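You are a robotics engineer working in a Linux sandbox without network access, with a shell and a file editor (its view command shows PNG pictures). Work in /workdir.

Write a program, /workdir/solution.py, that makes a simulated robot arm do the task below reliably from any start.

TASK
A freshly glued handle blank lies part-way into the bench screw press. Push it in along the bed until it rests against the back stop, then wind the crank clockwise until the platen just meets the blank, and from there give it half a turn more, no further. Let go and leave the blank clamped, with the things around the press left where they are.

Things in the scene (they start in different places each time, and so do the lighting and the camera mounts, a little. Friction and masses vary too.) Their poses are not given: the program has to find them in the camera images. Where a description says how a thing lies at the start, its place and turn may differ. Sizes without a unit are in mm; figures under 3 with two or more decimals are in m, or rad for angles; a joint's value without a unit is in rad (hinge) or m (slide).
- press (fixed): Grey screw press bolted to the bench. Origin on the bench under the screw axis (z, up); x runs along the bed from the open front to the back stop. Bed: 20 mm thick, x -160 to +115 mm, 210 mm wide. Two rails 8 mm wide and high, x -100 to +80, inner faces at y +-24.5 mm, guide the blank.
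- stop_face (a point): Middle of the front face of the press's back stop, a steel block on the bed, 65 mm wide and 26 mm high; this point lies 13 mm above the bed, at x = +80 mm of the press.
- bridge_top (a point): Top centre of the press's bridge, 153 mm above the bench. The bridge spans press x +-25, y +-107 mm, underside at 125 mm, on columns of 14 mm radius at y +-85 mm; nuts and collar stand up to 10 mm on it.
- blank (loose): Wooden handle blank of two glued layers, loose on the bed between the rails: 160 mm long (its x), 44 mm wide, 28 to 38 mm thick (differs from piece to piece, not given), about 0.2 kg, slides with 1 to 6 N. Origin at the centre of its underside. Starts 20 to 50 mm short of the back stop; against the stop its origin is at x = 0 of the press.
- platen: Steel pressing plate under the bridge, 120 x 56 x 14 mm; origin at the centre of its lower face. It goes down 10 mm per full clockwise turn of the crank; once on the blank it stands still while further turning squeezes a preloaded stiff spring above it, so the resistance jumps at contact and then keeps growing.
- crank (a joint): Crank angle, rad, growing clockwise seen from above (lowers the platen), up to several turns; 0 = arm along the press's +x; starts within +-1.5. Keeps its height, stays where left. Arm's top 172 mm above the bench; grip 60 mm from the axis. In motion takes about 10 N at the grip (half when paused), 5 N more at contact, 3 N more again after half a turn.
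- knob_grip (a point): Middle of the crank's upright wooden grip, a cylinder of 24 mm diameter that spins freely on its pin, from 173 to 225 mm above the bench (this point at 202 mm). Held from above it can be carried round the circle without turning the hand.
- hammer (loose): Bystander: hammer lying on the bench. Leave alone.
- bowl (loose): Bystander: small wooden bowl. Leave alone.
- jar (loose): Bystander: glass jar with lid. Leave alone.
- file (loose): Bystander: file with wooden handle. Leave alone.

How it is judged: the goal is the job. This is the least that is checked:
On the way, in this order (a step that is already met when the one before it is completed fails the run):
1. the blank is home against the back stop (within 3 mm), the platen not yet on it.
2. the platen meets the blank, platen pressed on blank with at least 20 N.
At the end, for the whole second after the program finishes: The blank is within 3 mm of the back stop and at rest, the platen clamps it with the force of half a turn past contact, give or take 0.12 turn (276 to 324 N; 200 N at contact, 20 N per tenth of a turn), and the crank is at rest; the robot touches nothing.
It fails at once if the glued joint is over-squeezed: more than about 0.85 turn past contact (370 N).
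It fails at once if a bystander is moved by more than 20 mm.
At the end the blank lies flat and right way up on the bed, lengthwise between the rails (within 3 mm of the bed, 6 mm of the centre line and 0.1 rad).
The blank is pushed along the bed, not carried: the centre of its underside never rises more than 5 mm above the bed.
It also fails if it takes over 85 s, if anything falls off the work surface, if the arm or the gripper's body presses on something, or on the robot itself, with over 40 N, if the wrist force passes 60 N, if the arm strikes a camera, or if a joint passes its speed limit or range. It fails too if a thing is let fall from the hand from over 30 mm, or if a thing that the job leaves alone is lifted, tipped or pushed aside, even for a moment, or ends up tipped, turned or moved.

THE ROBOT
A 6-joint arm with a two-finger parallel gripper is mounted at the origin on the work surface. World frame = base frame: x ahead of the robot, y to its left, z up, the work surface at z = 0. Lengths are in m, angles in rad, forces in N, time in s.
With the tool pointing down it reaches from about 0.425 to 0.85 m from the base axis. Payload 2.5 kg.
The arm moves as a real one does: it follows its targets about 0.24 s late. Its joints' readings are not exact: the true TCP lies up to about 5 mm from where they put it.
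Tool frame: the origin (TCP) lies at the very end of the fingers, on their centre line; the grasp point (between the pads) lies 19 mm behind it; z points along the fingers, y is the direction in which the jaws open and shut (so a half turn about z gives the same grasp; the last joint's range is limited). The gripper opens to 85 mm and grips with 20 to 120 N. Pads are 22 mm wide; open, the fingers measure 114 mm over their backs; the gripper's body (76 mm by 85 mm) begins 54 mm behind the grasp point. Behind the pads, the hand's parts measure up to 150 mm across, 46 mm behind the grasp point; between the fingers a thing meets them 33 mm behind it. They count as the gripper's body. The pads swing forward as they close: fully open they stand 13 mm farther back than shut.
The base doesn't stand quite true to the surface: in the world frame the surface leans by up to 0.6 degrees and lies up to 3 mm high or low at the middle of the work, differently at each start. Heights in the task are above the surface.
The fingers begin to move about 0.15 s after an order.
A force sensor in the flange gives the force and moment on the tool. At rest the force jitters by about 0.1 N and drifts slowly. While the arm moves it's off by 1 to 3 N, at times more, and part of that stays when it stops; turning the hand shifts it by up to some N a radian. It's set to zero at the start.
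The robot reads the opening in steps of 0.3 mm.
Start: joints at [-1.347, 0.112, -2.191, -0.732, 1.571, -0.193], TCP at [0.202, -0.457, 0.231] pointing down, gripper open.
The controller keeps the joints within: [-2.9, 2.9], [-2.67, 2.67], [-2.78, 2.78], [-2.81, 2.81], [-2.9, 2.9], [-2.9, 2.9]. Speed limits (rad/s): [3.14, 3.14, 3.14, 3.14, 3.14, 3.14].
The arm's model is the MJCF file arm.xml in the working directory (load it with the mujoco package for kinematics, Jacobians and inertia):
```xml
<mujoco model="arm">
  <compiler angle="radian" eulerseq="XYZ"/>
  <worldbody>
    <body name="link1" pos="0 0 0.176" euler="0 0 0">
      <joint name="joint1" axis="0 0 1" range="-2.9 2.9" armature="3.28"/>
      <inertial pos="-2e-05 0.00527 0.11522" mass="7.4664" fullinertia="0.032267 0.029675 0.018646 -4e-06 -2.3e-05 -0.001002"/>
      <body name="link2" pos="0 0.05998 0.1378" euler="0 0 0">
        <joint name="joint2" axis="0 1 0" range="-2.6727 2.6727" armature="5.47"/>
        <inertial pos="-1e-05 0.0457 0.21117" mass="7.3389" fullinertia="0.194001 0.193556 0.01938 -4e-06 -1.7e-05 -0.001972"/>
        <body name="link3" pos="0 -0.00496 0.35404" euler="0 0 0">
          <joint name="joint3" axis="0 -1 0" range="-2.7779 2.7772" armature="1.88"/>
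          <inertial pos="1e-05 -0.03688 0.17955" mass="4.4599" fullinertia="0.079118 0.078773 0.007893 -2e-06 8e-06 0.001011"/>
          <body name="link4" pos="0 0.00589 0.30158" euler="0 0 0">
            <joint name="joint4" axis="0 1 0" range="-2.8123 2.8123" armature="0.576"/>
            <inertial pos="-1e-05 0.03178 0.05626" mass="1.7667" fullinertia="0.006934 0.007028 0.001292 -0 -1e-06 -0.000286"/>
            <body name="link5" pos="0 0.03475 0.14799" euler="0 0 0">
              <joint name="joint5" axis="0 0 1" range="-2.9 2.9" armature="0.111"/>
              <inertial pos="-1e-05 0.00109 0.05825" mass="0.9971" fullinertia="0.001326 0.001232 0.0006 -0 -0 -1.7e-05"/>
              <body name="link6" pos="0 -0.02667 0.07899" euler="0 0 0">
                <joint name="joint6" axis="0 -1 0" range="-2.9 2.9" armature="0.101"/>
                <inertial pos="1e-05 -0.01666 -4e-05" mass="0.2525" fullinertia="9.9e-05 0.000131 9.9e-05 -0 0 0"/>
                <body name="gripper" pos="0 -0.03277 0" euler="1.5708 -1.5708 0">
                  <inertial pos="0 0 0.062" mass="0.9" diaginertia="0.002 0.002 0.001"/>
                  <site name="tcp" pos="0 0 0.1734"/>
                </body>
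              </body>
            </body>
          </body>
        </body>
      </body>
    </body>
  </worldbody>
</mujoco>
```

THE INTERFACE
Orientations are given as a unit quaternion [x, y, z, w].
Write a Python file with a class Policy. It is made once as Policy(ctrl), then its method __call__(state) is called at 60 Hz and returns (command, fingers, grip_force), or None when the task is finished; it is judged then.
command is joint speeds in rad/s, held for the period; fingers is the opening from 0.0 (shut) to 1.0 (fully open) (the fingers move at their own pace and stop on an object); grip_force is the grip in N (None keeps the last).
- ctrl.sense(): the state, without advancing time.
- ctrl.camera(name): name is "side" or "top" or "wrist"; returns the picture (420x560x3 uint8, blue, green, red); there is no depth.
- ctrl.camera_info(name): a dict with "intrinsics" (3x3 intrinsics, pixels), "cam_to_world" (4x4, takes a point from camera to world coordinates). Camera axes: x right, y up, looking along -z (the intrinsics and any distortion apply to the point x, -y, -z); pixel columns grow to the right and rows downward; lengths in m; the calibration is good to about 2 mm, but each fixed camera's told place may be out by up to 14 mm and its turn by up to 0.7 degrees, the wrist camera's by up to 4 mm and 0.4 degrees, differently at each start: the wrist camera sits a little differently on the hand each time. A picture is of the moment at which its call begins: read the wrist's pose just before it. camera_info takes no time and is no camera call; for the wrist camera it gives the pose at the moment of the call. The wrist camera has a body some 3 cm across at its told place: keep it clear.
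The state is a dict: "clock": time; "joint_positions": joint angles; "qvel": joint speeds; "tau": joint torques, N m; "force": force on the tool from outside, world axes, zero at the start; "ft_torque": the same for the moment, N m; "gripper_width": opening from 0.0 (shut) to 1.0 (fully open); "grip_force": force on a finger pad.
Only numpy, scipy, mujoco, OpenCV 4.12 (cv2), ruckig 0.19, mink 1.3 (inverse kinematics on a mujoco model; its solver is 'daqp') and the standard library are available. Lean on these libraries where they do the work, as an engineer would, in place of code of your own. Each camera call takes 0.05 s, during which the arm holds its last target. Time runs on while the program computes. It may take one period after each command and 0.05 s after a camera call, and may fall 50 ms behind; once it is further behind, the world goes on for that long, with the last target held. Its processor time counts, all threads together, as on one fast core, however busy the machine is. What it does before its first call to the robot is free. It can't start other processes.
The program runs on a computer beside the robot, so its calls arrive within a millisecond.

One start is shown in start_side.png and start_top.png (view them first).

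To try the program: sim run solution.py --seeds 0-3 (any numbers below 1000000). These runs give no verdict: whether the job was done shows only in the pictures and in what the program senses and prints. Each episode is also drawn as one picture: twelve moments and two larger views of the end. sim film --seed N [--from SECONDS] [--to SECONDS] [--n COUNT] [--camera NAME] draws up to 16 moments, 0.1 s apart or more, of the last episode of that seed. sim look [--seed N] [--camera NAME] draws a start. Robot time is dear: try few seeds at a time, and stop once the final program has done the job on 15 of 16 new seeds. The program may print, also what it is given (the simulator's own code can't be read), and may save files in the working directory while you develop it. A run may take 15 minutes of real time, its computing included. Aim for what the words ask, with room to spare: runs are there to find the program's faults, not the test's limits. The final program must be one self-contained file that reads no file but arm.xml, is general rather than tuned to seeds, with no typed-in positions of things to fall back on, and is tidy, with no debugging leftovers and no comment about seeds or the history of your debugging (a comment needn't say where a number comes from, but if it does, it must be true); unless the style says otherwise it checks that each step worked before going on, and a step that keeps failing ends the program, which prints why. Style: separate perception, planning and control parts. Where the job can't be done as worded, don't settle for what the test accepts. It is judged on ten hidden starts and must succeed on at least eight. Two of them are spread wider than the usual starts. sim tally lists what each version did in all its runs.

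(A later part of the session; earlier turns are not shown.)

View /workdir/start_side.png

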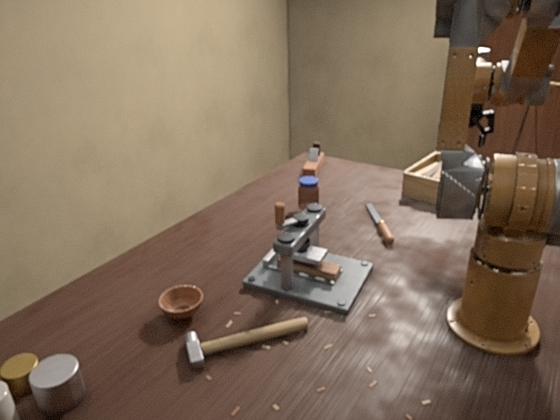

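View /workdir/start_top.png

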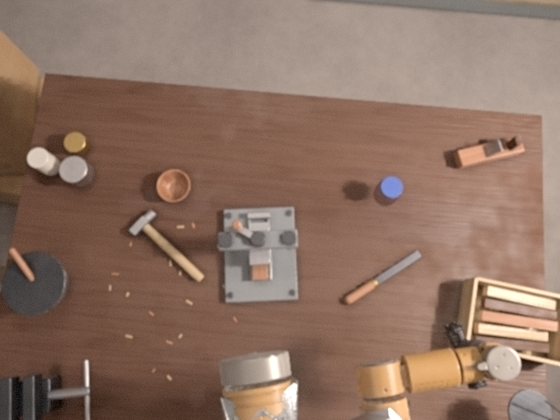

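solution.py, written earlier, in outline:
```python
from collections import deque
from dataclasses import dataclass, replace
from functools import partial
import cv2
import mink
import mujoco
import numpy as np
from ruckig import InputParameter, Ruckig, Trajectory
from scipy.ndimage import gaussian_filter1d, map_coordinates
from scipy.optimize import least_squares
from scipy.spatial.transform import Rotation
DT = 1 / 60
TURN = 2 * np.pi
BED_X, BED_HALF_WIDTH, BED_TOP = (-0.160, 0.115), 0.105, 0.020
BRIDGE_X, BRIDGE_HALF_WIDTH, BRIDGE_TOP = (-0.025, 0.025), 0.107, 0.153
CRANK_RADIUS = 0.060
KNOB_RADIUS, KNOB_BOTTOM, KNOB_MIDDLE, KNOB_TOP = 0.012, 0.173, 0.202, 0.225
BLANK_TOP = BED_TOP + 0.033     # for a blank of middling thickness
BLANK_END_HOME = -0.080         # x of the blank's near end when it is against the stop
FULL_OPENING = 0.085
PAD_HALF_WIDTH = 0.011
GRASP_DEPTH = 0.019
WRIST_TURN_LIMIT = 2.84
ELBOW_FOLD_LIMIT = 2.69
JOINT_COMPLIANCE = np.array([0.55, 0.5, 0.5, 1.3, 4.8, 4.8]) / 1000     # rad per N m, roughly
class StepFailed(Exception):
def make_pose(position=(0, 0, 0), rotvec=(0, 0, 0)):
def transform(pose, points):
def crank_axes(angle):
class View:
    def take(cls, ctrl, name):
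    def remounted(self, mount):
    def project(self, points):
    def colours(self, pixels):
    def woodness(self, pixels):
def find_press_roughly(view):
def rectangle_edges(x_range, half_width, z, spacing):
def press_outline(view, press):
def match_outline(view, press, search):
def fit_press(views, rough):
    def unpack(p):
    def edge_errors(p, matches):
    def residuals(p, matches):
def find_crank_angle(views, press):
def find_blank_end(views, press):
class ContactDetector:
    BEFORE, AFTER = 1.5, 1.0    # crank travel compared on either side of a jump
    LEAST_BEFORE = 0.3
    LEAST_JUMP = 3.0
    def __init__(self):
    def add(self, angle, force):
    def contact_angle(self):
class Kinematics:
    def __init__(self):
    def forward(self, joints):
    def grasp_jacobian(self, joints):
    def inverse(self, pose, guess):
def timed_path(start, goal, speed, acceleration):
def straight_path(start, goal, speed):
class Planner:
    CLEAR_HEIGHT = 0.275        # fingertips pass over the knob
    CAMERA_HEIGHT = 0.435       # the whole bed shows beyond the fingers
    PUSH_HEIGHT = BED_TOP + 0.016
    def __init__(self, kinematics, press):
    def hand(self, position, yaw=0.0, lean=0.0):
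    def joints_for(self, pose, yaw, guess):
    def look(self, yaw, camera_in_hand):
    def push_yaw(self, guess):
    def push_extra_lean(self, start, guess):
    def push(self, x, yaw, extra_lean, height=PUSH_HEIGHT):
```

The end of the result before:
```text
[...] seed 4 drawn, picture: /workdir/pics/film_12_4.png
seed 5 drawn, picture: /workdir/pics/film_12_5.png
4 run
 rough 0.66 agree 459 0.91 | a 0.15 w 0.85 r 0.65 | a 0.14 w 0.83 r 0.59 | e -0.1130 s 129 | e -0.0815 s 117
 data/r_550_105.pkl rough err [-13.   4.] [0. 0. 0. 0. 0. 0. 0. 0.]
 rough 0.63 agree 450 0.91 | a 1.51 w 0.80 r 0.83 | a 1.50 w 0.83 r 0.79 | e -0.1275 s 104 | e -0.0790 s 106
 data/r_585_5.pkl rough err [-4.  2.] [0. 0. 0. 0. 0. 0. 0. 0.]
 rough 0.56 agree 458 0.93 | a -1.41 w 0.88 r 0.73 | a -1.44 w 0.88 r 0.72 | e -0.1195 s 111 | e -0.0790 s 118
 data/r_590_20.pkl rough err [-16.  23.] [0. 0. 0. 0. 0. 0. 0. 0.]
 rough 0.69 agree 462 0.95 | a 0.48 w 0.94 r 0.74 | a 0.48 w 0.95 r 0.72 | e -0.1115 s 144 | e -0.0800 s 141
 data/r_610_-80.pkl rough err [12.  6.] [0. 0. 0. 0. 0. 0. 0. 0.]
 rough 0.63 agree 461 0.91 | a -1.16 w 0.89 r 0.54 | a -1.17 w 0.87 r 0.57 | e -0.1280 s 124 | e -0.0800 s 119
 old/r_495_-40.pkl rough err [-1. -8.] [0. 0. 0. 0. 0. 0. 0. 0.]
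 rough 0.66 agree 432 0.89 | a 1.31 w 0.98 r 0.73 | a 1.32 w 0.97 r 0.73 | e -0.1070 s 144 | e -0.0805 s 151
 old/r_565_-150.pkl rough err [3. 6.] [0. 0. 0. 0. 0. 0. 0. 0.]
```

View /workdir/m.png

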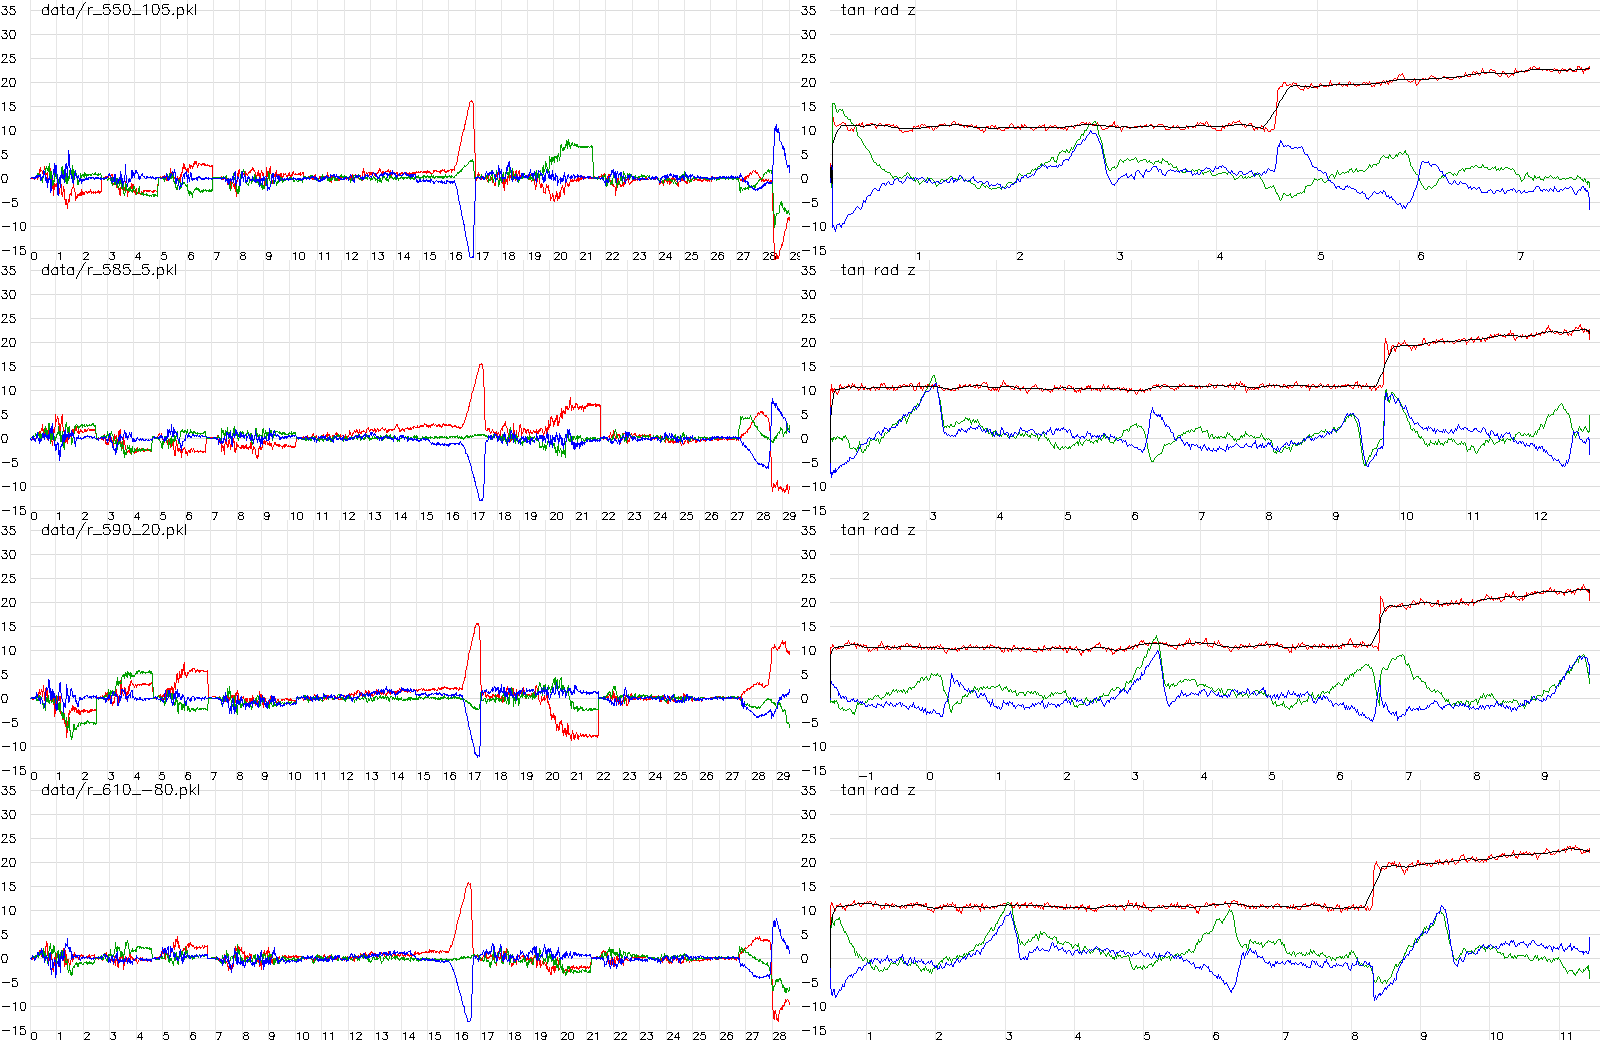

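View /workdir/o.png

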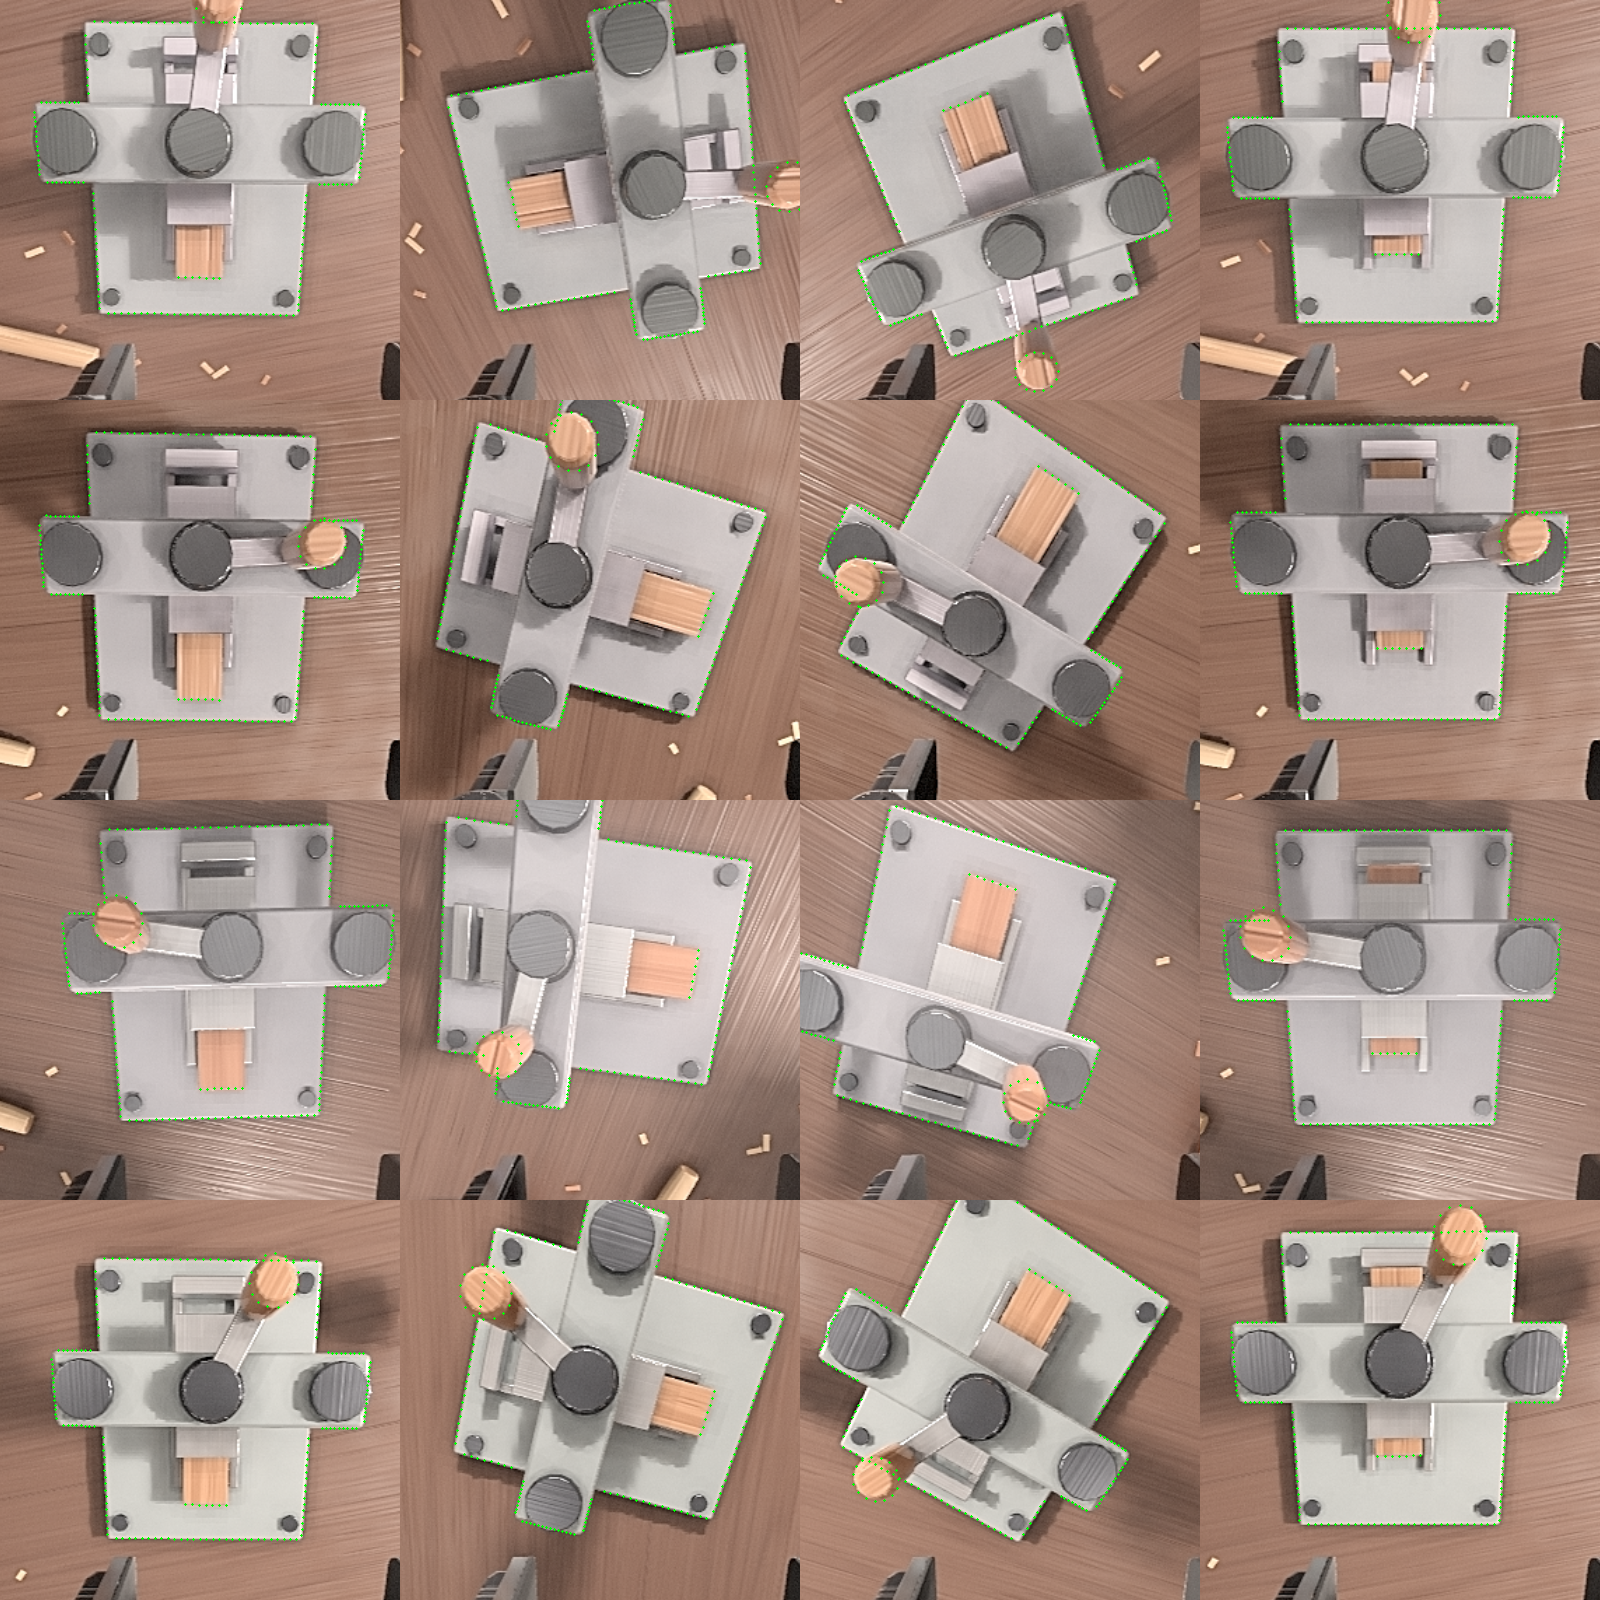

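```bash
cd /workdir; sed -n '/^# -* control/,$p' solution.py; sim tally; sim run solution.py --seeds 100-103
```

```text
# ------------------------------------------------------------------------------ control

class Arm:
    """Basic motions. Each is a generator that yields joint speeds, one per period."""
    JOINT_SPEED = np.array([1.2, 1.2, 1.2, 1.2, 1.2, 2.2])
    JOINT_ACCELERATION = np.array([2.5, 2.5, 2.5, 2.5, 2.5, 6.0])
    FORCE_LIMIT = 42.0

    def __init__(self, kinematics):
        self.kinematics = kinematics
        self.state = self.target = None
        self.opening, self.grip = 1.0, 20.0
        self.readings = deque(maxlen=18)
        self.force_zero = np.zeros(3)

    def update(self, state):
        self.state = state
        self.readings.append(np.array(state["force"]))
        if self.target is None:
            self.target = np.array(state["joint_positions"])

    def pose(self):
        return self.kinematics.forward(self.state["joint_positions"])

    def target_pose(self):
        return self.kinematics.forward(self.target)

    def force(self):
        return np.mean(list(self.readings)[-3:], axis=0) - self.force_zero

    def feels_below(self):
        return self.force()[2] > 10

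    def width(self):
        return self.state["gripper_width"] * FULL_OPENING

    def step_joints(self, joints):
        speeds = (joints - self.target) / DT
        speeds /= max(1.0, abs(speeds).max() / 2.5)
        self.target = self.target + speeds * DT
        return speeds

    def step_pose(self, pose, guarded=True, joint_lead=0.0):
        if guarded and np.linalg.norm(self.force()) > self.FORCE_LIMIT:
            raise StepFailed("the hand met too great a force")
        return self.step_joints(self.kinematics.inverse(pose, self.target) + joint_lead)

    def hold(self, seconds):
        for _ in range(round(seconds / DT)):
            yield np.zeros(6)

    def settle(self):
        """Come to rest in free air, and take the joint and force readings as the new zero."""
        yield from self.hold(0.9)
        self.target = np.array(self.state["joint_positions"])
        self.force_zero = np.mean(self.readings, axis=0)

    def move_joints(self, goal):
        for joints in timed_path(self.target, goal, self.JOINT_SPEED, self.JOINT_ACCELERATION):
            yield self.step_joints(joints)

    def move_straight(self, goal, speed, until=lambda: False, guarded=True):
        """Returns whether `until` cut the move short."""
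        for pose in straight_path(self.target_pose(), goal, speed):
            if until():
                return True
            yield self.step_pose(pose, guarded)
        return False


class Pusher:
    """Slides the blank along the bed with the shut fingers until the stop pushes back."""
    STOP_FORCE = 12.0
    SLOW_ZONE, OVERTRAVEL = 0.007, 0.010

    def __init__(self, arm, planner):
        self.arm, self.planner = arm, planner

    def feels_stop(self):
        return -self.arm.force() @ self.planner.press[:3, 0] > self.STOP_FORCE

    def push(self, blank_end):
        """Push and withdraw upwards. Returns whether the stop was felt."""
        arm, planner = self.arm, self.planner
        start = min(blank_end, BLANK_END_HOME) - 0.010
        yaw = planner.push_yaw(arm.target)
        at = partial(planner.push, yaw=yaw, extra_lean=planner.push_extra_lean(start, arm.target))
        arm.opening, arm.grip = 0.0, 40.0
        above = at(start, height=planner.CLEAR_HEIGHT)
        yield from arm.move_joints(planner.joints_for(above, yaw, arm.target))
        yield from arm.move_straight(at(start, height=BLANK_TOP + 0.018), 0.25)
        yield from arm.settle()
        if (yield from arm.move_straight(at(start), 0.03, until=arm.feels_below)):
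            raise StepFailed("the fingers met something on the way down behind the blank")
        yield from arm.move_straight(at(BLANK_END_HOME - self.SLOW_ZONE), 0.02, until=self.feels_stop)
        felt = yield from arm.move_straight(at(BLANK_END_HOME + self.OVERTRAVEL), 0.003,
                                            until=self.feels_stop)
        back = make_pose(-0.010 * planner.press[:3, 0]) @ arm.target_pose()
        yield from arm.move_straight(back, 0.05, guarded=False)
        rise = make_pose((0, 0, planner.CLEAR_HEIGHT - planner.PUSH_HEIGHT))
        yield from arm.move_straight(rise @ back, 0.25)
        return felt


class Winder:
    """Carries the knob round a circle whose centre and radius give way to side loads.

    The arm is much softer in some directions than in others, so the crank's drag would
    bend it off the circle. The joint targets lead by as much as the drag bends them back.
    """
    SPEED, ACCELERATION = 0.9, 3.0
    GIVE_RATE = 2.0             # 1/s, at which side loads are shed
    DRAG_TIME, MOST_DRAG = 0.4, 28.0
    GRIP = 90.0
    MOST_TURNS = 6

    def __init__(self, arm, planner, angle):
        self.arm, self.planner = arm, planner
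        self.detector = ContactDetector()
        self.to_press = np.linalg.inv(planner.press)
        self.angle, self.radius, self.drag = angle, CRANK_RADIUS, 0.0
        hand = transform(self.to_press, planner.over_knob(angle)[:3, 3])
        self.centre = hand - CRANK_RADIUS * crank_axes(angle)[0]

    def force(self):
        return self.to_press[:3, :3] @ self.arm.force()

    def measured_angle(self):
        x, y, _ = transform(self.to_press, self.arm.pose()[:3, 3]) - self.centre
        return self.angle + (np.arctan2(-y, x) - self.angle + np.pi) % TURN - np.pi

    def holds_knob(self):
        return abs(self.arm.width() - 2 * KNOB_RADIUS) < 0.005 and self.arm.state["grip_force"] > 5

    def step(self, side_load):
        """Give way to a side load, and aim at the present angle on the circle."""
        jacobian = self.to_press[:3, :3] @ self.arm.kinematics.grasp_jacobian(self.arm.target)
        bend = JOINT_COMPLIANCE[:, None] * jacobian.T
        outward, onward = crank_axes(self.angle)
        give = self.GIVE_RATE * DT * jacobian @ bend @ side_load
        self.centre += give
        self.radius += 0.15 * (give @ outward)
        pose = self.planner.hand(self.centre + self.radius * outward)
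        return self.arm.step_pose(pose, joint_lead=bend @ onward * self.drag)

    def grasp(self):
        """Close gently, letting the knob centre the hand, then tighten."""
        arm = self.arm
        arm.grip = 20.0
        for arm.opening in np.linspace(arm.opening, 0.018 / FULL_OPENING, 70):
            yield self.step(self.force())
        arm.opening = 0.0
        for arm.grip in np.minimum(np.linspace(20.0, 1.5 * self.GRIP, 50), self.GRIP):
            yield self.step(self.force())

    def wind(self):
        """Wind to half a turn past contact. Returns the angle of contact."""
        detector, start, speed = self.detector, self.angle, 0.0
        while True:
            if not self.holds_knob():
                raise StepFailed("the knob slipped out of the fingers")
            angle, force = self.measured_angle(), self.force()
            onward = crank_axes(angle)[1]
            resistance = -force @ onward
            if angle > start + 0.3:
                detector.add(angle, resistance)
            contact = detector.contact_angle()
            goal = start + self.MOST_TURNS * TURN if contact is None else contact + TURN / 2
            left = goal - self.angle
            if left < 0.002:
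                break
            speed = min(self.SPEED, speed + self.ACCELERATION * DT,
                        np.sqrt(2 * self.ACCELERATION * left))
            self.angle += speed * DT
            self.drag += (np.clip(resistance, 0, self.MOST_DRAG) - self.drag) * DT / self.DRAG_TIME
            yield self.step(force + resistance * onward)
        for self.drag in np.linspace(self.drag, 0, 20):
            yield self.step(np.zeros(3))
        yield from self.arm.hold(0.5)
        if contact is None:
            raise StepFailed("the platen was never felt to meet the blank")
        return contact


# ---------------------------------------------------------------------------------- job

class Policy:
    ATTEMPTS = 2
    KNOB_OPENING = 0.046 / FULL_OPENING

    def __init__(self, ctrl):
        cv2.setNumThreads(1)
        self.ctrl = ctrl
        self.kinematics = Kinematics()
        self.arm = Arm(self.kinematics)
        self.planner = None
        self.mount = np.eye(4)
        self.steps = self.run()

    def __call__(self, state):
        self.arm.update(state)
        speeds = next(self.steps, None)
        return None if speeds is None else (speeds, float(self.arm.opening), float(self.arm.grip))

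    def run(self):
        try:
            blank_end, crank = yield from self.survey()
            yield from self.push_blank_home(blank_end)
            winder = yield from self.take_knob(crank)
            yield from self.clamp(winder)
            yield from self.let_go()
            yield from self.arm.hold(0.4)
            if np.linalg.norm(self.arm.force()) > 8:
                raise StepFailed("the hand is not free after letting go")
            print("Done: the blank is clamped and the hand is clear.")
        except StepFailed as failure:
            print(f"Stopped: {failure}.")
            yield from self.back_away()

    def look(self, yaw):
        """Take a wrist picture from above the bed."""
        arm, planner = self.arm, self.planner
        camera = np.array(self.ctrl.camera_info("wrist")["cam_to_world"])[:3, 3]
        pose = planner.look(yaw, transform(np.linalg.inv(arm.pose()), camera))
        arm.opening = 1.0
        yield from arm.move_joints(planner.joints_for(pose, yaw, arm.target))
        yield from arm.settle()
        return View.take(self.ctrl, "wrist")

    def survey(self):
        """Locate the press. Returns the x of the blank's near end and the crank angle."""
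        rough = find_press_roughly(View.take(self.ctrl, "top"))
        self.planner = Planner(self.kinematics, rough)
        widest = self.planner.push_yaw(self.arm.target)
        for attempt in range(self.ATTEMPTS):
            try:
                views = []
                for share in (0.0, 0.45, 0.9):
                    views.append((yield from self.look(widest * (share - 0.2 * attempt))))
                press, self.mount = fit_press(views, rough)
                self.planner = Planner(self.kinematics, press)
                views = [view.remounted(self.mount) for view in views]
                return find_blank_end(views, press), find_crank_angle(views, press)
            except StepFailed:
                if attempt == self.ATTEMPTS - 1:
                    raise

    def push_blank_home(self, blank_end):
        """Push until the stop is felt and the blank is seen to be against it."""
        pusher = Pusher(self.arm, self.planner)
        for _ in range(self.ATTEMPTS):
            felt = yield from pusher.push(blank_end)
            view = (yield from self.look(0.0)).remounted(self.mount)
            blank_end = find_blank_end([view], self.planner.press)
            gap = BLANK_END_HOME - blank_end
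            outcome = f"stop {'felt' if felt else 'not felt'}, gap seen {1000 * gap:.1f} mm"
            if felt and abs(gap) < 0.003:
                print(f"The blank is home: {outcome}.")
                return
        raise StepFailed(f"the blank would not go home ({outcome})")

    def take_knob(self, crank):
        arm, planner = self.arm, self.planner
        for _ in range(self.ATTEMPTS):
            arm.opening = self.KNOB_OPENING
            yield from arm.move_straight(planner.over_knob(crank, KNOB_TOP + 0.020), 0.2)
            yield from arm.settle()
            if not (yield from arm.move_straight(planner.over_knob(crank), 0.05, until=arm.feels_below)):
                yield from arm.settle()
                winder = Winder(arm, planner, crank)
                yield from winder.grasp()
                if winder.holds_knob():
                    return winder
            yield from self.let_go()
            view = (yield from self.look(0.0)).remounted(self.mount)
            crank = find_crank_angle([view], planner.press)
        raise StepFailed("the knob could not be gripped")

    def clamp(self, winder):
        start = winder.angle
        contact = yield from winder.wind()
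        past = (winder.measured_angle() - contact) / TURN
        print(f"The platen met the blank after {(contact - start) / TURN:.2f} turns "
              f"(resistance up {winder.detector.jump:.1f} N); wound {past:.2f} turn more.")
        if abs(past - 0.5) > 0.06:
            raise StepFailed("the crank did not stop half a turn past contact")

    def let_go(self):
        """Open the fingers and lift them above the knob."""
        arm = self.arm
        arm.opening, arm.grip = self.KNOB_OPENING, 20.0
        yield from arm.hold(0.8)
        if arm.width() < 2 * KNOB_RADIUS + 0.010:
            raise StepFailed("the fingers did not open")
        yield from self.lift()

    def lift(self):
        pose = self.arm.pose()
        pose[2, 3] = max(pose[2, 3], Planner.CLEAR_HEIGHT)
        yield from self.arm.move_straight(pose, 0.15, guarded=False)

    def back_away(self):
        """After a failure, leave the hand clear of the press if that can be done."""
        try:
            yield from self.let_go() if self.arm.width() > KNOB_RADIUS else self.lift()
            yield from self.arm.hold(0.5)
        except StepFailed as failure:
            print(f"Could not back away: {failure}.")
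version 1, probe0.py: 1 runs, on seeds 0; peak wrist force 0 N, highest fall 0 mm, largest shift of a thing to be left alone 0 mm
version 2, probe1.py: 4 runs, on seeds 0-3; peak wrist force 1 N, highest fall 0 mm, largest shift of a thing to be left alone 0 mm
version 3, dev.py: 1 runs, on seeds 0; peak wrist force 54 N, highest fall 0 mm, largest shift of a thing to be left alone 0 mm
version 4, dev.py: 2 runs, on seeds 0,3; peak wrist force 27 N, highest fall 0 mm, largest shift of a thing to be left alone 0 mm
version 5, dev.py: 4 runs, on seeds 1-2,4-5; peak wrist force 26 N, highest fall 0 mm, largest shift of a thing to be left alone 0 mm
The program as it stands hasn't run.
seed 100: ran (42.45 s, 0.17 s of it while the program computed)
  peaks (forces smoothed over 0.04 s; joint_speed as a share of its limit): {'wrist_N': 23.1, 'joint_speed': 0.7}
  printed:
    The blank is home: stop felt, gap seen 0.5 mm.
    The platen met the blank after 1.06 turns (resistance up 8.9 N); wound 0.49 turn more.
    Done: the blank is clamped and the hand is clear.
seed 101: ran (42.18 s, 0.15 s of it while the program computed)
  peaks (forces smoothed over 0.04 s; joint_speed as a share of its limit): {'wrist_N': 25.9, 'joint_speed': 0.7}
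  printed:
    The blank is home: stop felt, gap seen 1.0 mm.
    The platen met the blank after 0.77 turns (resistance up 8.8 N); wound 0.49 turn more.
    Done: the blank is clamped and the hand is clear.
seed 102: ran (41.36 s, 0.17 s of it while the program computed)
  peaks (forces smoothed over 0.04 s; joint_speed as a share of its limit): {'wrist_N': 25.22, 'joint_speed': 0.7}
  printed:
    The blank is home: stop felt, gap seen 2.0 mm.
    The platen met the blank after 0.74 turns (resistance up 8.6 N); wound 0.49 turn more.
    Done: the blank is clamped and the hand is clear.
seed 103: ran (42.28 s, 0.18 s of it while the program computed)
  peaks (forces smoothed over 0.04 s; joint_speed as a share of its limit): {'wrist_N': 25.02, 'joint_speed': 0.7}
  printed:
    The blank is home: stop felt, gap seen -0.5 mm.
    The platen met the blank after 0.94 turns (resistance up 8.7 N); wound 0.49 turn more.
    Done: the blank is clamped and the hand is clear.
seed 100 drawn, picture: /workdir/pics/film_16_100.png
seed 101 drawn, picture: /workdir/pics/film_16_101.png
seed 102 drawn, picture: /workdir/pics/film_16_102.png
seed 103 drawn, picture: /workdir/pics/film_16_103.png
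4 run
```

```bash
cd /workdir; cat > t3.py <<'E'
from solution import *
import pickle,glob
for f in sorted(glob.glob('data/r_*')+glob.glob('old/r_*')):
    d=pickle.load(open(f,'rb'));v=d['views'][4];v=View(v[1].astype('f4'),v[2],v[3]).remounted(d['mount']);p=d['press']
    p2,m2=fit_press([v],p)
    k=Kinematics();L=d['log'];F=np.array([-(l[0]['force']-l[2])@p[:3,0] for l in L]);P=np.array([transform(np.linalg.inv(p),k.forward(l[0]['joint_positions'])[:3,3]) for l in L])
    i=np.flatnonzero((F>7)&(P[:,2]<.05))[0]
    print(f,'gap %.1f refit %.1f'%(-80-1e3*find_blank_end([v],p),-80-1e3*find_blank_end([v.remounted(m2)],p2)),'tcp at stop',(P[i]*1e3).round(1))
im=[cv2.resize(cv2.imread(f'pics/film_16_{s}.png')[675:1000,130:450],None,fx=2.5,fy=2.5,interpolation=cv2.INTER_CUBIC) for s in range(100,104)]
cv2.imwrite('m.png',np.vstack([np.hstack(im[:2]),np.hstack(im[2:])]))
E
python t3.py; sim film --seed 102 --from 20 --to 23 --n 4 --camera wrist
```

View /workdir/m.png

```text
data/r_550_105.pkl gap 1.5 refit 1.5 tcp at stop [-91.8  -0.2  35.8]
data/r_585_5.pkl gap -1.0 refit -1.0 tcp at stop [-92.1   0.1  35.8]
data/r_590_20.pkl gap -1.0 refit -1.0 tcp at stop [-90.9   0.1  35.8]
data/r_610_-80.pkl gap -0.0 refit -0.0 tcp at stop [-92.    0.   35.7]
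old/r_495_-40.pkl gap -0.0 refit 0.5 tcp at stop [-91.3   0.1  35.7]
old/r_565_-150.pkl gap 0.5 refit 0.5 tcp at stop [-91.6   0.   35.8]
picture: /workdir/pics/part_1_102.png
```

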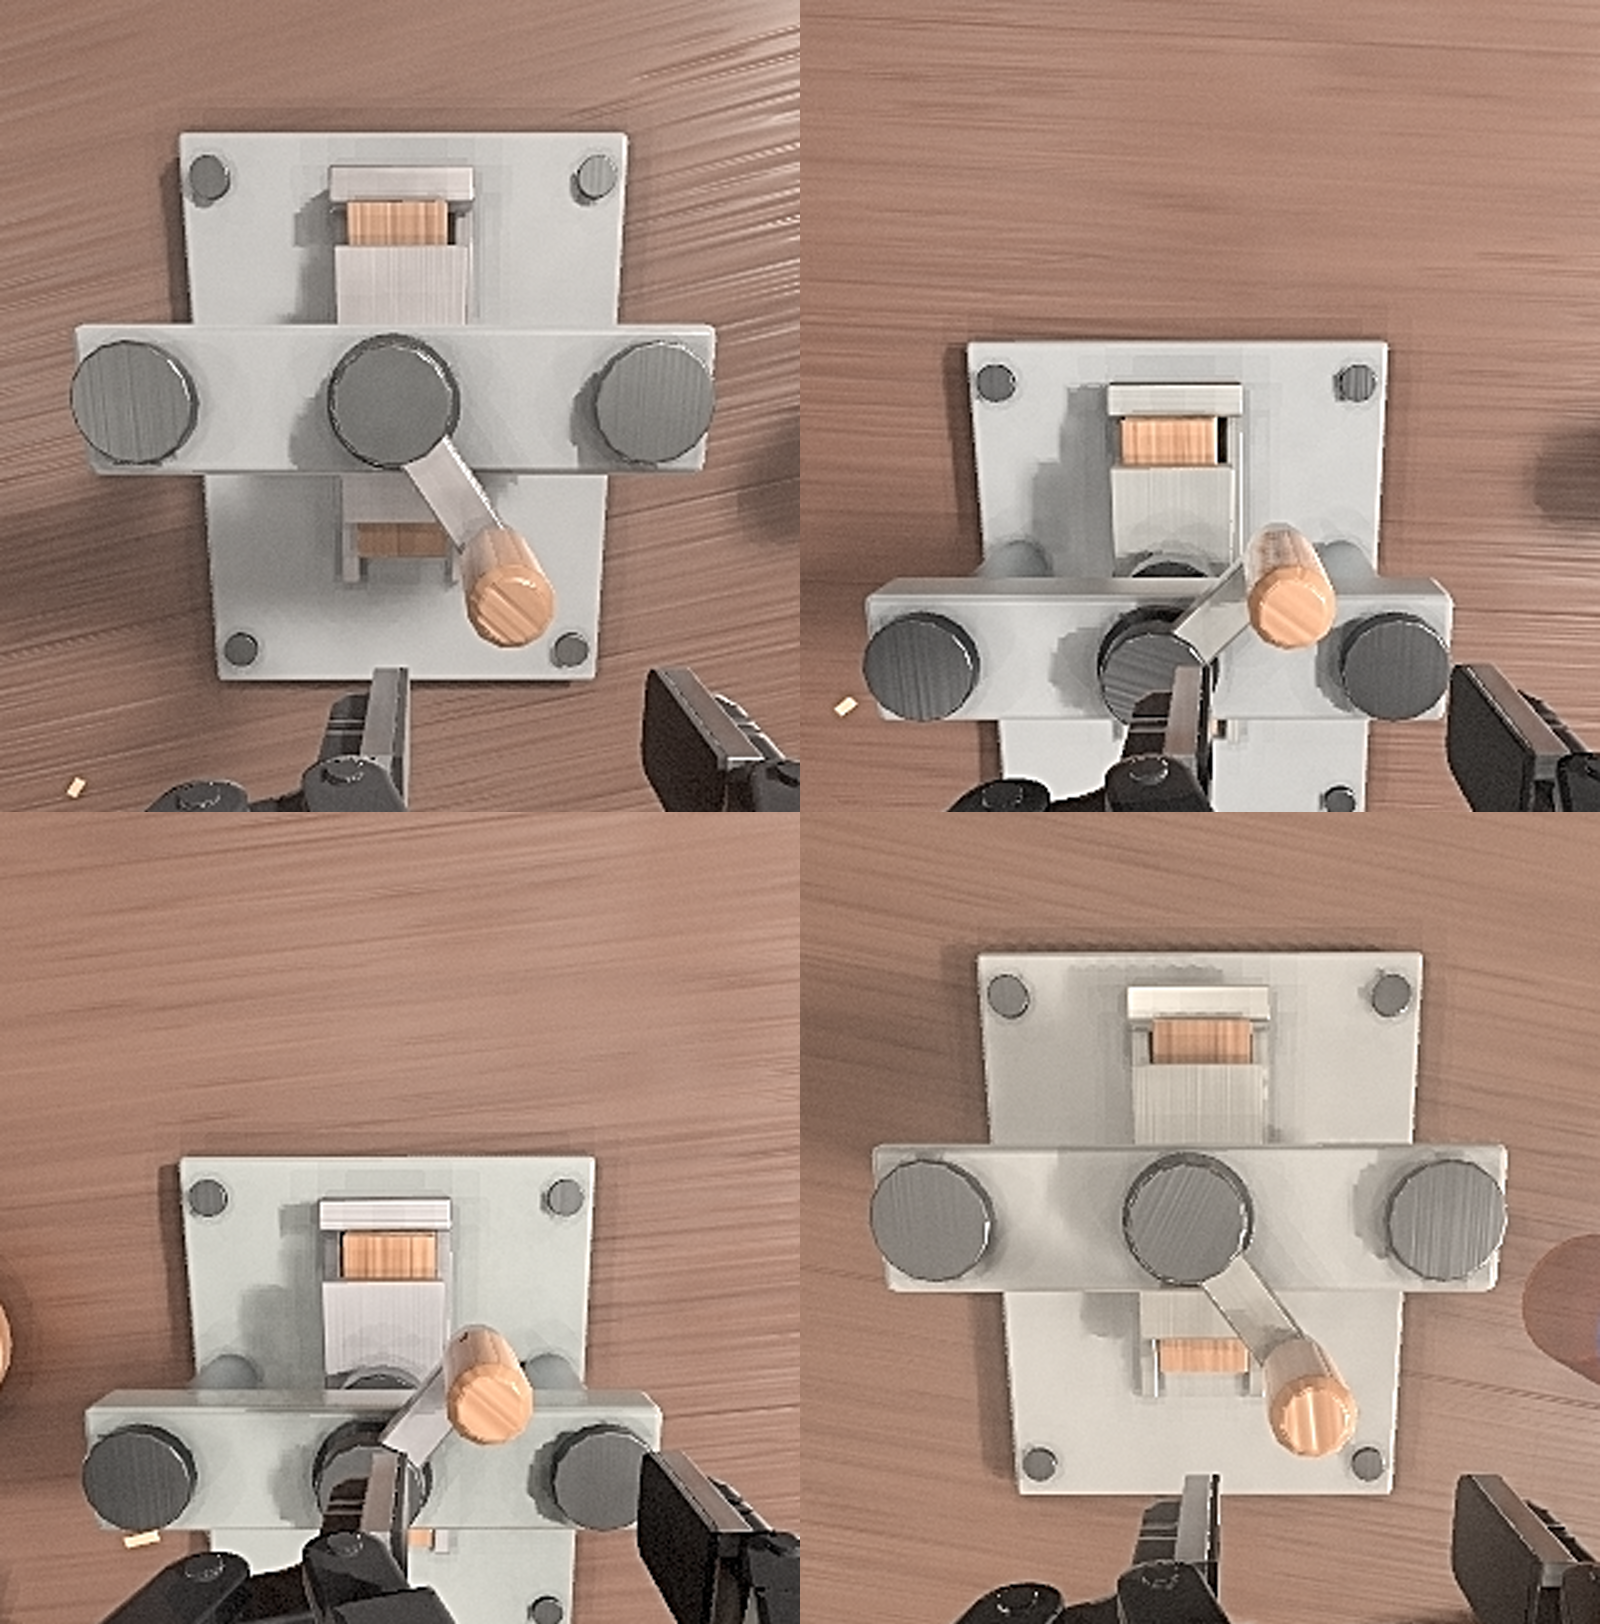

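```bash
cd /workdir; sim run solution.py --seeds 104-109 | grep -v drawn
```

```text
seed 104: ran (42.15 s, 0.17 s of it while the program computed)
  peaks (forces smoothed over 0.04 s; joint_speed as a share of its limit): {'wrist_N': 26.52, 'joint_speed': 0.7}
  printed:
    The blank is home: stop felt, gap seen 1.5 mm.
    The platen met the blank after 0.81 turns (resistance up 8.8 N); wound 0.49 turn more.
    Done: the blank is clamped and the hand is clear.
seed 105: ran (43.83 s, 0.17 s of it while the program computed)
  peaks (forces smoothed over 0.04 s; joint_speed as a share of its limit): {'wrist_N': 24.42, 'joint_speed': 0.7}
  printed:
    The blank is home: stop felt, gap seen 1.0 mm.
    The platen met the blank after 1.10 turns (resistance up 9.5 N); wound 0.49 turn more.
    Done: the blank is clamped and the hand is clear.
seed 106: ran (45.9 s, 0.17 s of it while the program computed)
  peaks (forces smoothed over 0.04 s; joint_speed as a share of its limit): {'wrist_N': 24.0, 'joint_speed': 0.7}
  printed:
    The blank is home: stop felt, gap seen -0.5 mm.
    The platen met the blank after 1.50 turns (resistance up 8.9 N); wound 0.49 turn more.
    Done: the blank is clamped and the hand is clear.
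seed 107: ran (45.29 s, 0.16 s of it while the program computed)
  peaks (forces smoothed over 0.04 s; joint_speed as a share of its limit): {'wrist_N': 23.14, 'joint_speed': 0.7}
  printed:
    The blank is home: stop felt, gap seen -1.0 mm.
    The platen met the blank after 1.29 turns (resistance up 8.9 N); wound 0.49 turn more.
    Done: the blank is clamped and the hand is clear.
seed 108: ran (44.29 s, 0.14 s of it while the program computed)
  peaks (forces smoothed over 0.04 s; joint_speed as a share of its limit): {'wrist_N': 25.05, 'joint_speed': 0.7}
  printed:
    The blank is home: stop felt, gap seen 0.5 mm.
    The platen met the blank after 1.11 turns (resistance up 8.8 N); wound 0.49 turn more.
    Done: the blank is clamped and the hand is clear.
seed 109: ran (41.56 s, 0.16 s of it while the program computed)
  peaks (forces smoothed over 0.04 s; joint_speed as a share of its limit): {'wrist_N': 26.7, 'joint_speed': 0.7}
  printed:
    The blank is home: stop felt, gap seen -0.0 mm.
    The platen met the blank after 0.83 turns (resistance up 8.8 N); wound 0.49 turn more.
    Done: the blank is clamped and the hand is clear.
6 run
```

```bash
cd /workdir; sim run solution.py --seeds 110-115 | grep -v drawn; sim tally; python -c "
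import cv2,glob,numpy as np
im=[]
for s in range(104,116):
    a=cv2.imread(sorted(glob.glob(f'pics/film_*_{s}.png'))[-1]); t=np.hstack([a[700:1040,150:420],cv2.resize(a[675:,700:1130],(325,340))]); cv2.putText(t,str(s),(5,20),0,.6,(0,255,255),2); im.append(t)
cv2.imwrite('m.png',np.vstack([np.hstack(im[i:i+3]) for i in range(0,12,3)]))"
```

View /workdir/m.png

```text
seed 110: ran (47.33 s, 0.19 s of it while the program computed)
  peaks (forces smoothed over 0.04 s; joint_speed as a share of its limit): {'wrist_N': 22.25, 'joint_speed': 0.7}
  printed:
    The blank is home: stop felt, gap seen -1.0 mm.
    The platen met the blank after 1.53 turns (resistance up 8.5 N); wound 0.49 turn more.
    Done: the blank is clamped and the hand is clear.
seed 111: ran (46.13 s, 0.18 s of it while the program computed)
  peaks (forces smoothed over 0.04 s; joint_speed as a share of its limit): {'wrist_N': 24.04, 'joint_speed': 0.7}
  printed:
    The blank is home: stop felt, gap seen -0.0 mm.
    The platen met the blank after 1.50 turns (resistance up 8.9 N); wound 0.49 turn more.
    Done: the blank is clamped and the hand is clear.
seed 112: ran (45.58 s, 0.17 s of it while the program computed)
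  peaks (forces smoothed over 0.04 s; joint_speed as a share of its limit): {'wrist_N': 23.92, 'joint_speed': 0.7}
  printed:
    The blank is home: stop felt, gap seen 1.5 mm.
    The platen met the blank after 1.19 turns (resistance up 8.4 N); wound 0.49 turn more.
    Done: the blank is clamped and the hand is clear.
seed 113: ran (46.25 s, 0.15 s of it while the program computed)
  peaks (forces smoothed over 0.04 s; joint_speed as a share of its limit): {'wrist_N': 23.0, 'joint_speed': 0.7}
  printed:
    The blank is home: stop felt, gap seen -1.0 mm.
    The platen met the blank after 1.46 turns (resistance up 8.1 N); wound 0.49 turn more.
    Done: the blank is clamped and the hand is clear.
seed 114: ran (42.2 s, 0.15 s of it while the program computed)
  peaks (forces smoothed over 0.04 s; joint_speed as a share of its limit): {'wrist_N': 23.62, 'joint_speed': 0.7}
  printed:
    The blank is home: stop felt, gap seen -0.0 mm.
    The platen met the blank after 0.90 turns (resistance up 8.5 N); wound 0.49 turn more.
    Done: the blank is clamped and the hand is clear.
seed 115: ran (47.11 s, 0.16 s of it while the program computed)
  peaks (forces smoothed over 0.04 s; joint_speed as a share of its limit): {'wrist_N': 23.92, 'joint_speed': 0.7}
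  printed:
    The blank is home: stop felt, gap seen -0.0 mm.
    The platen met the blank after 1.41 turns (resistance up 8.6 N); wound 0.49 turn more.
    Done: the blank is clamped and the hand is clear.
6 run
version 1, probe0.py: 1 runs, on seeds 0; peak wrist force 0 N, highest fall 0 mm, largest shift of a thing to be left alone 0 mm
version 2, probe1.py: 4 runs, on seeds 0-3; peak wrist force 1 N, highest fall 0 mm, largest shift of a thing to be left alone 0 mm
version 3, dev.py: 1 runs, on seeds 0; peak wrist force 54 N, highest fall 0 mm, largest shift of a thing to be left alone 0 mm
version 4, dev.py: 2 runs, on seeds 0,3; peak wrist force 27 N, highest fall 0 mm, largest shift of a thing to be left alone 0 mm
version 5, dev.py: 4 runs, on seeds 1-2,4-5; peak wrist force 26 N, highest fall 0 mm, largest shift of a thing to be left alone 0 mm
version 6, solution.py as it stands: 16 runs, on seeds 100-115; peak wrist force 27 N, highest fall 0 mm, largest shift of a thing to be left alone 0 mm
```

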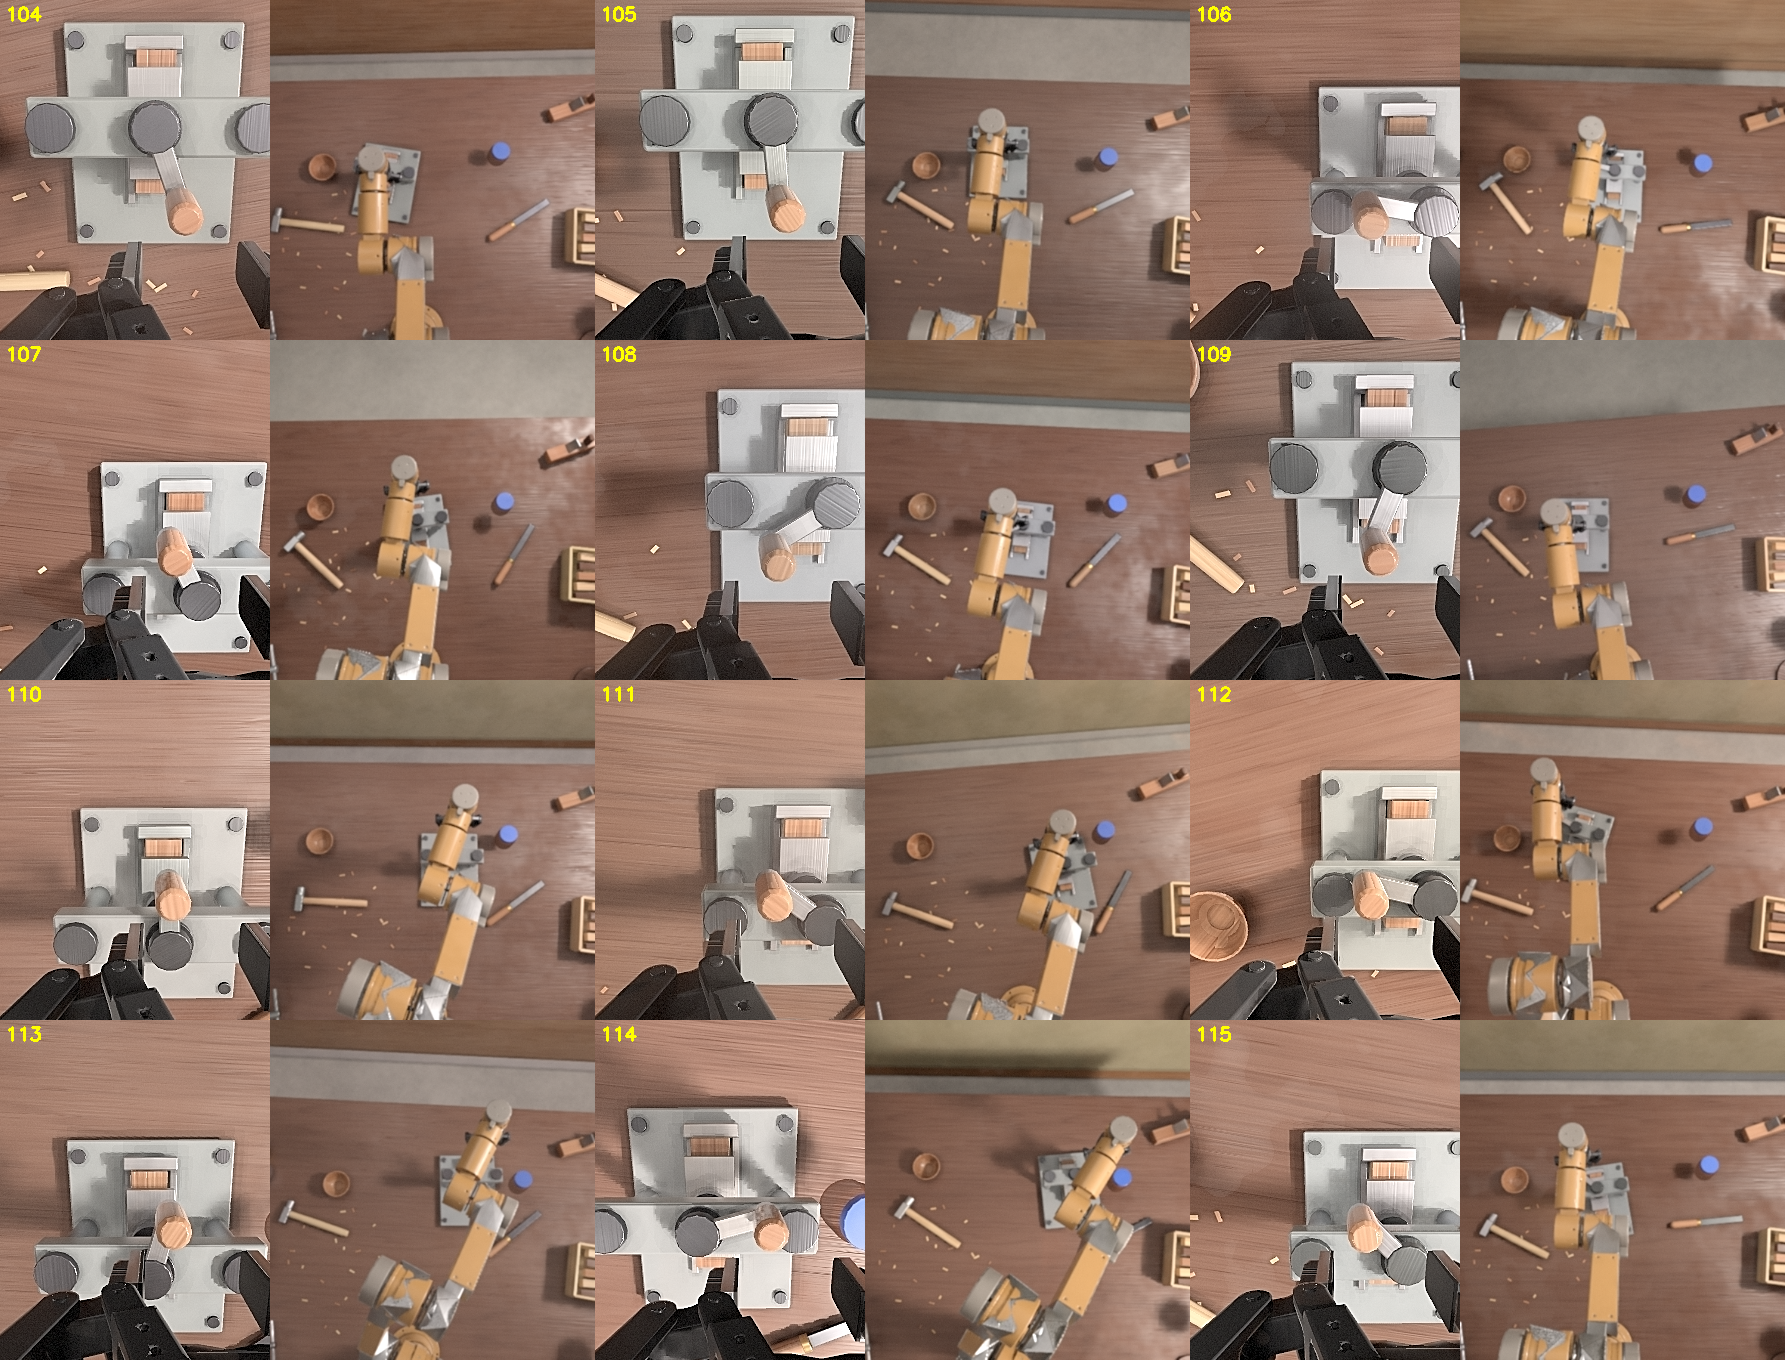

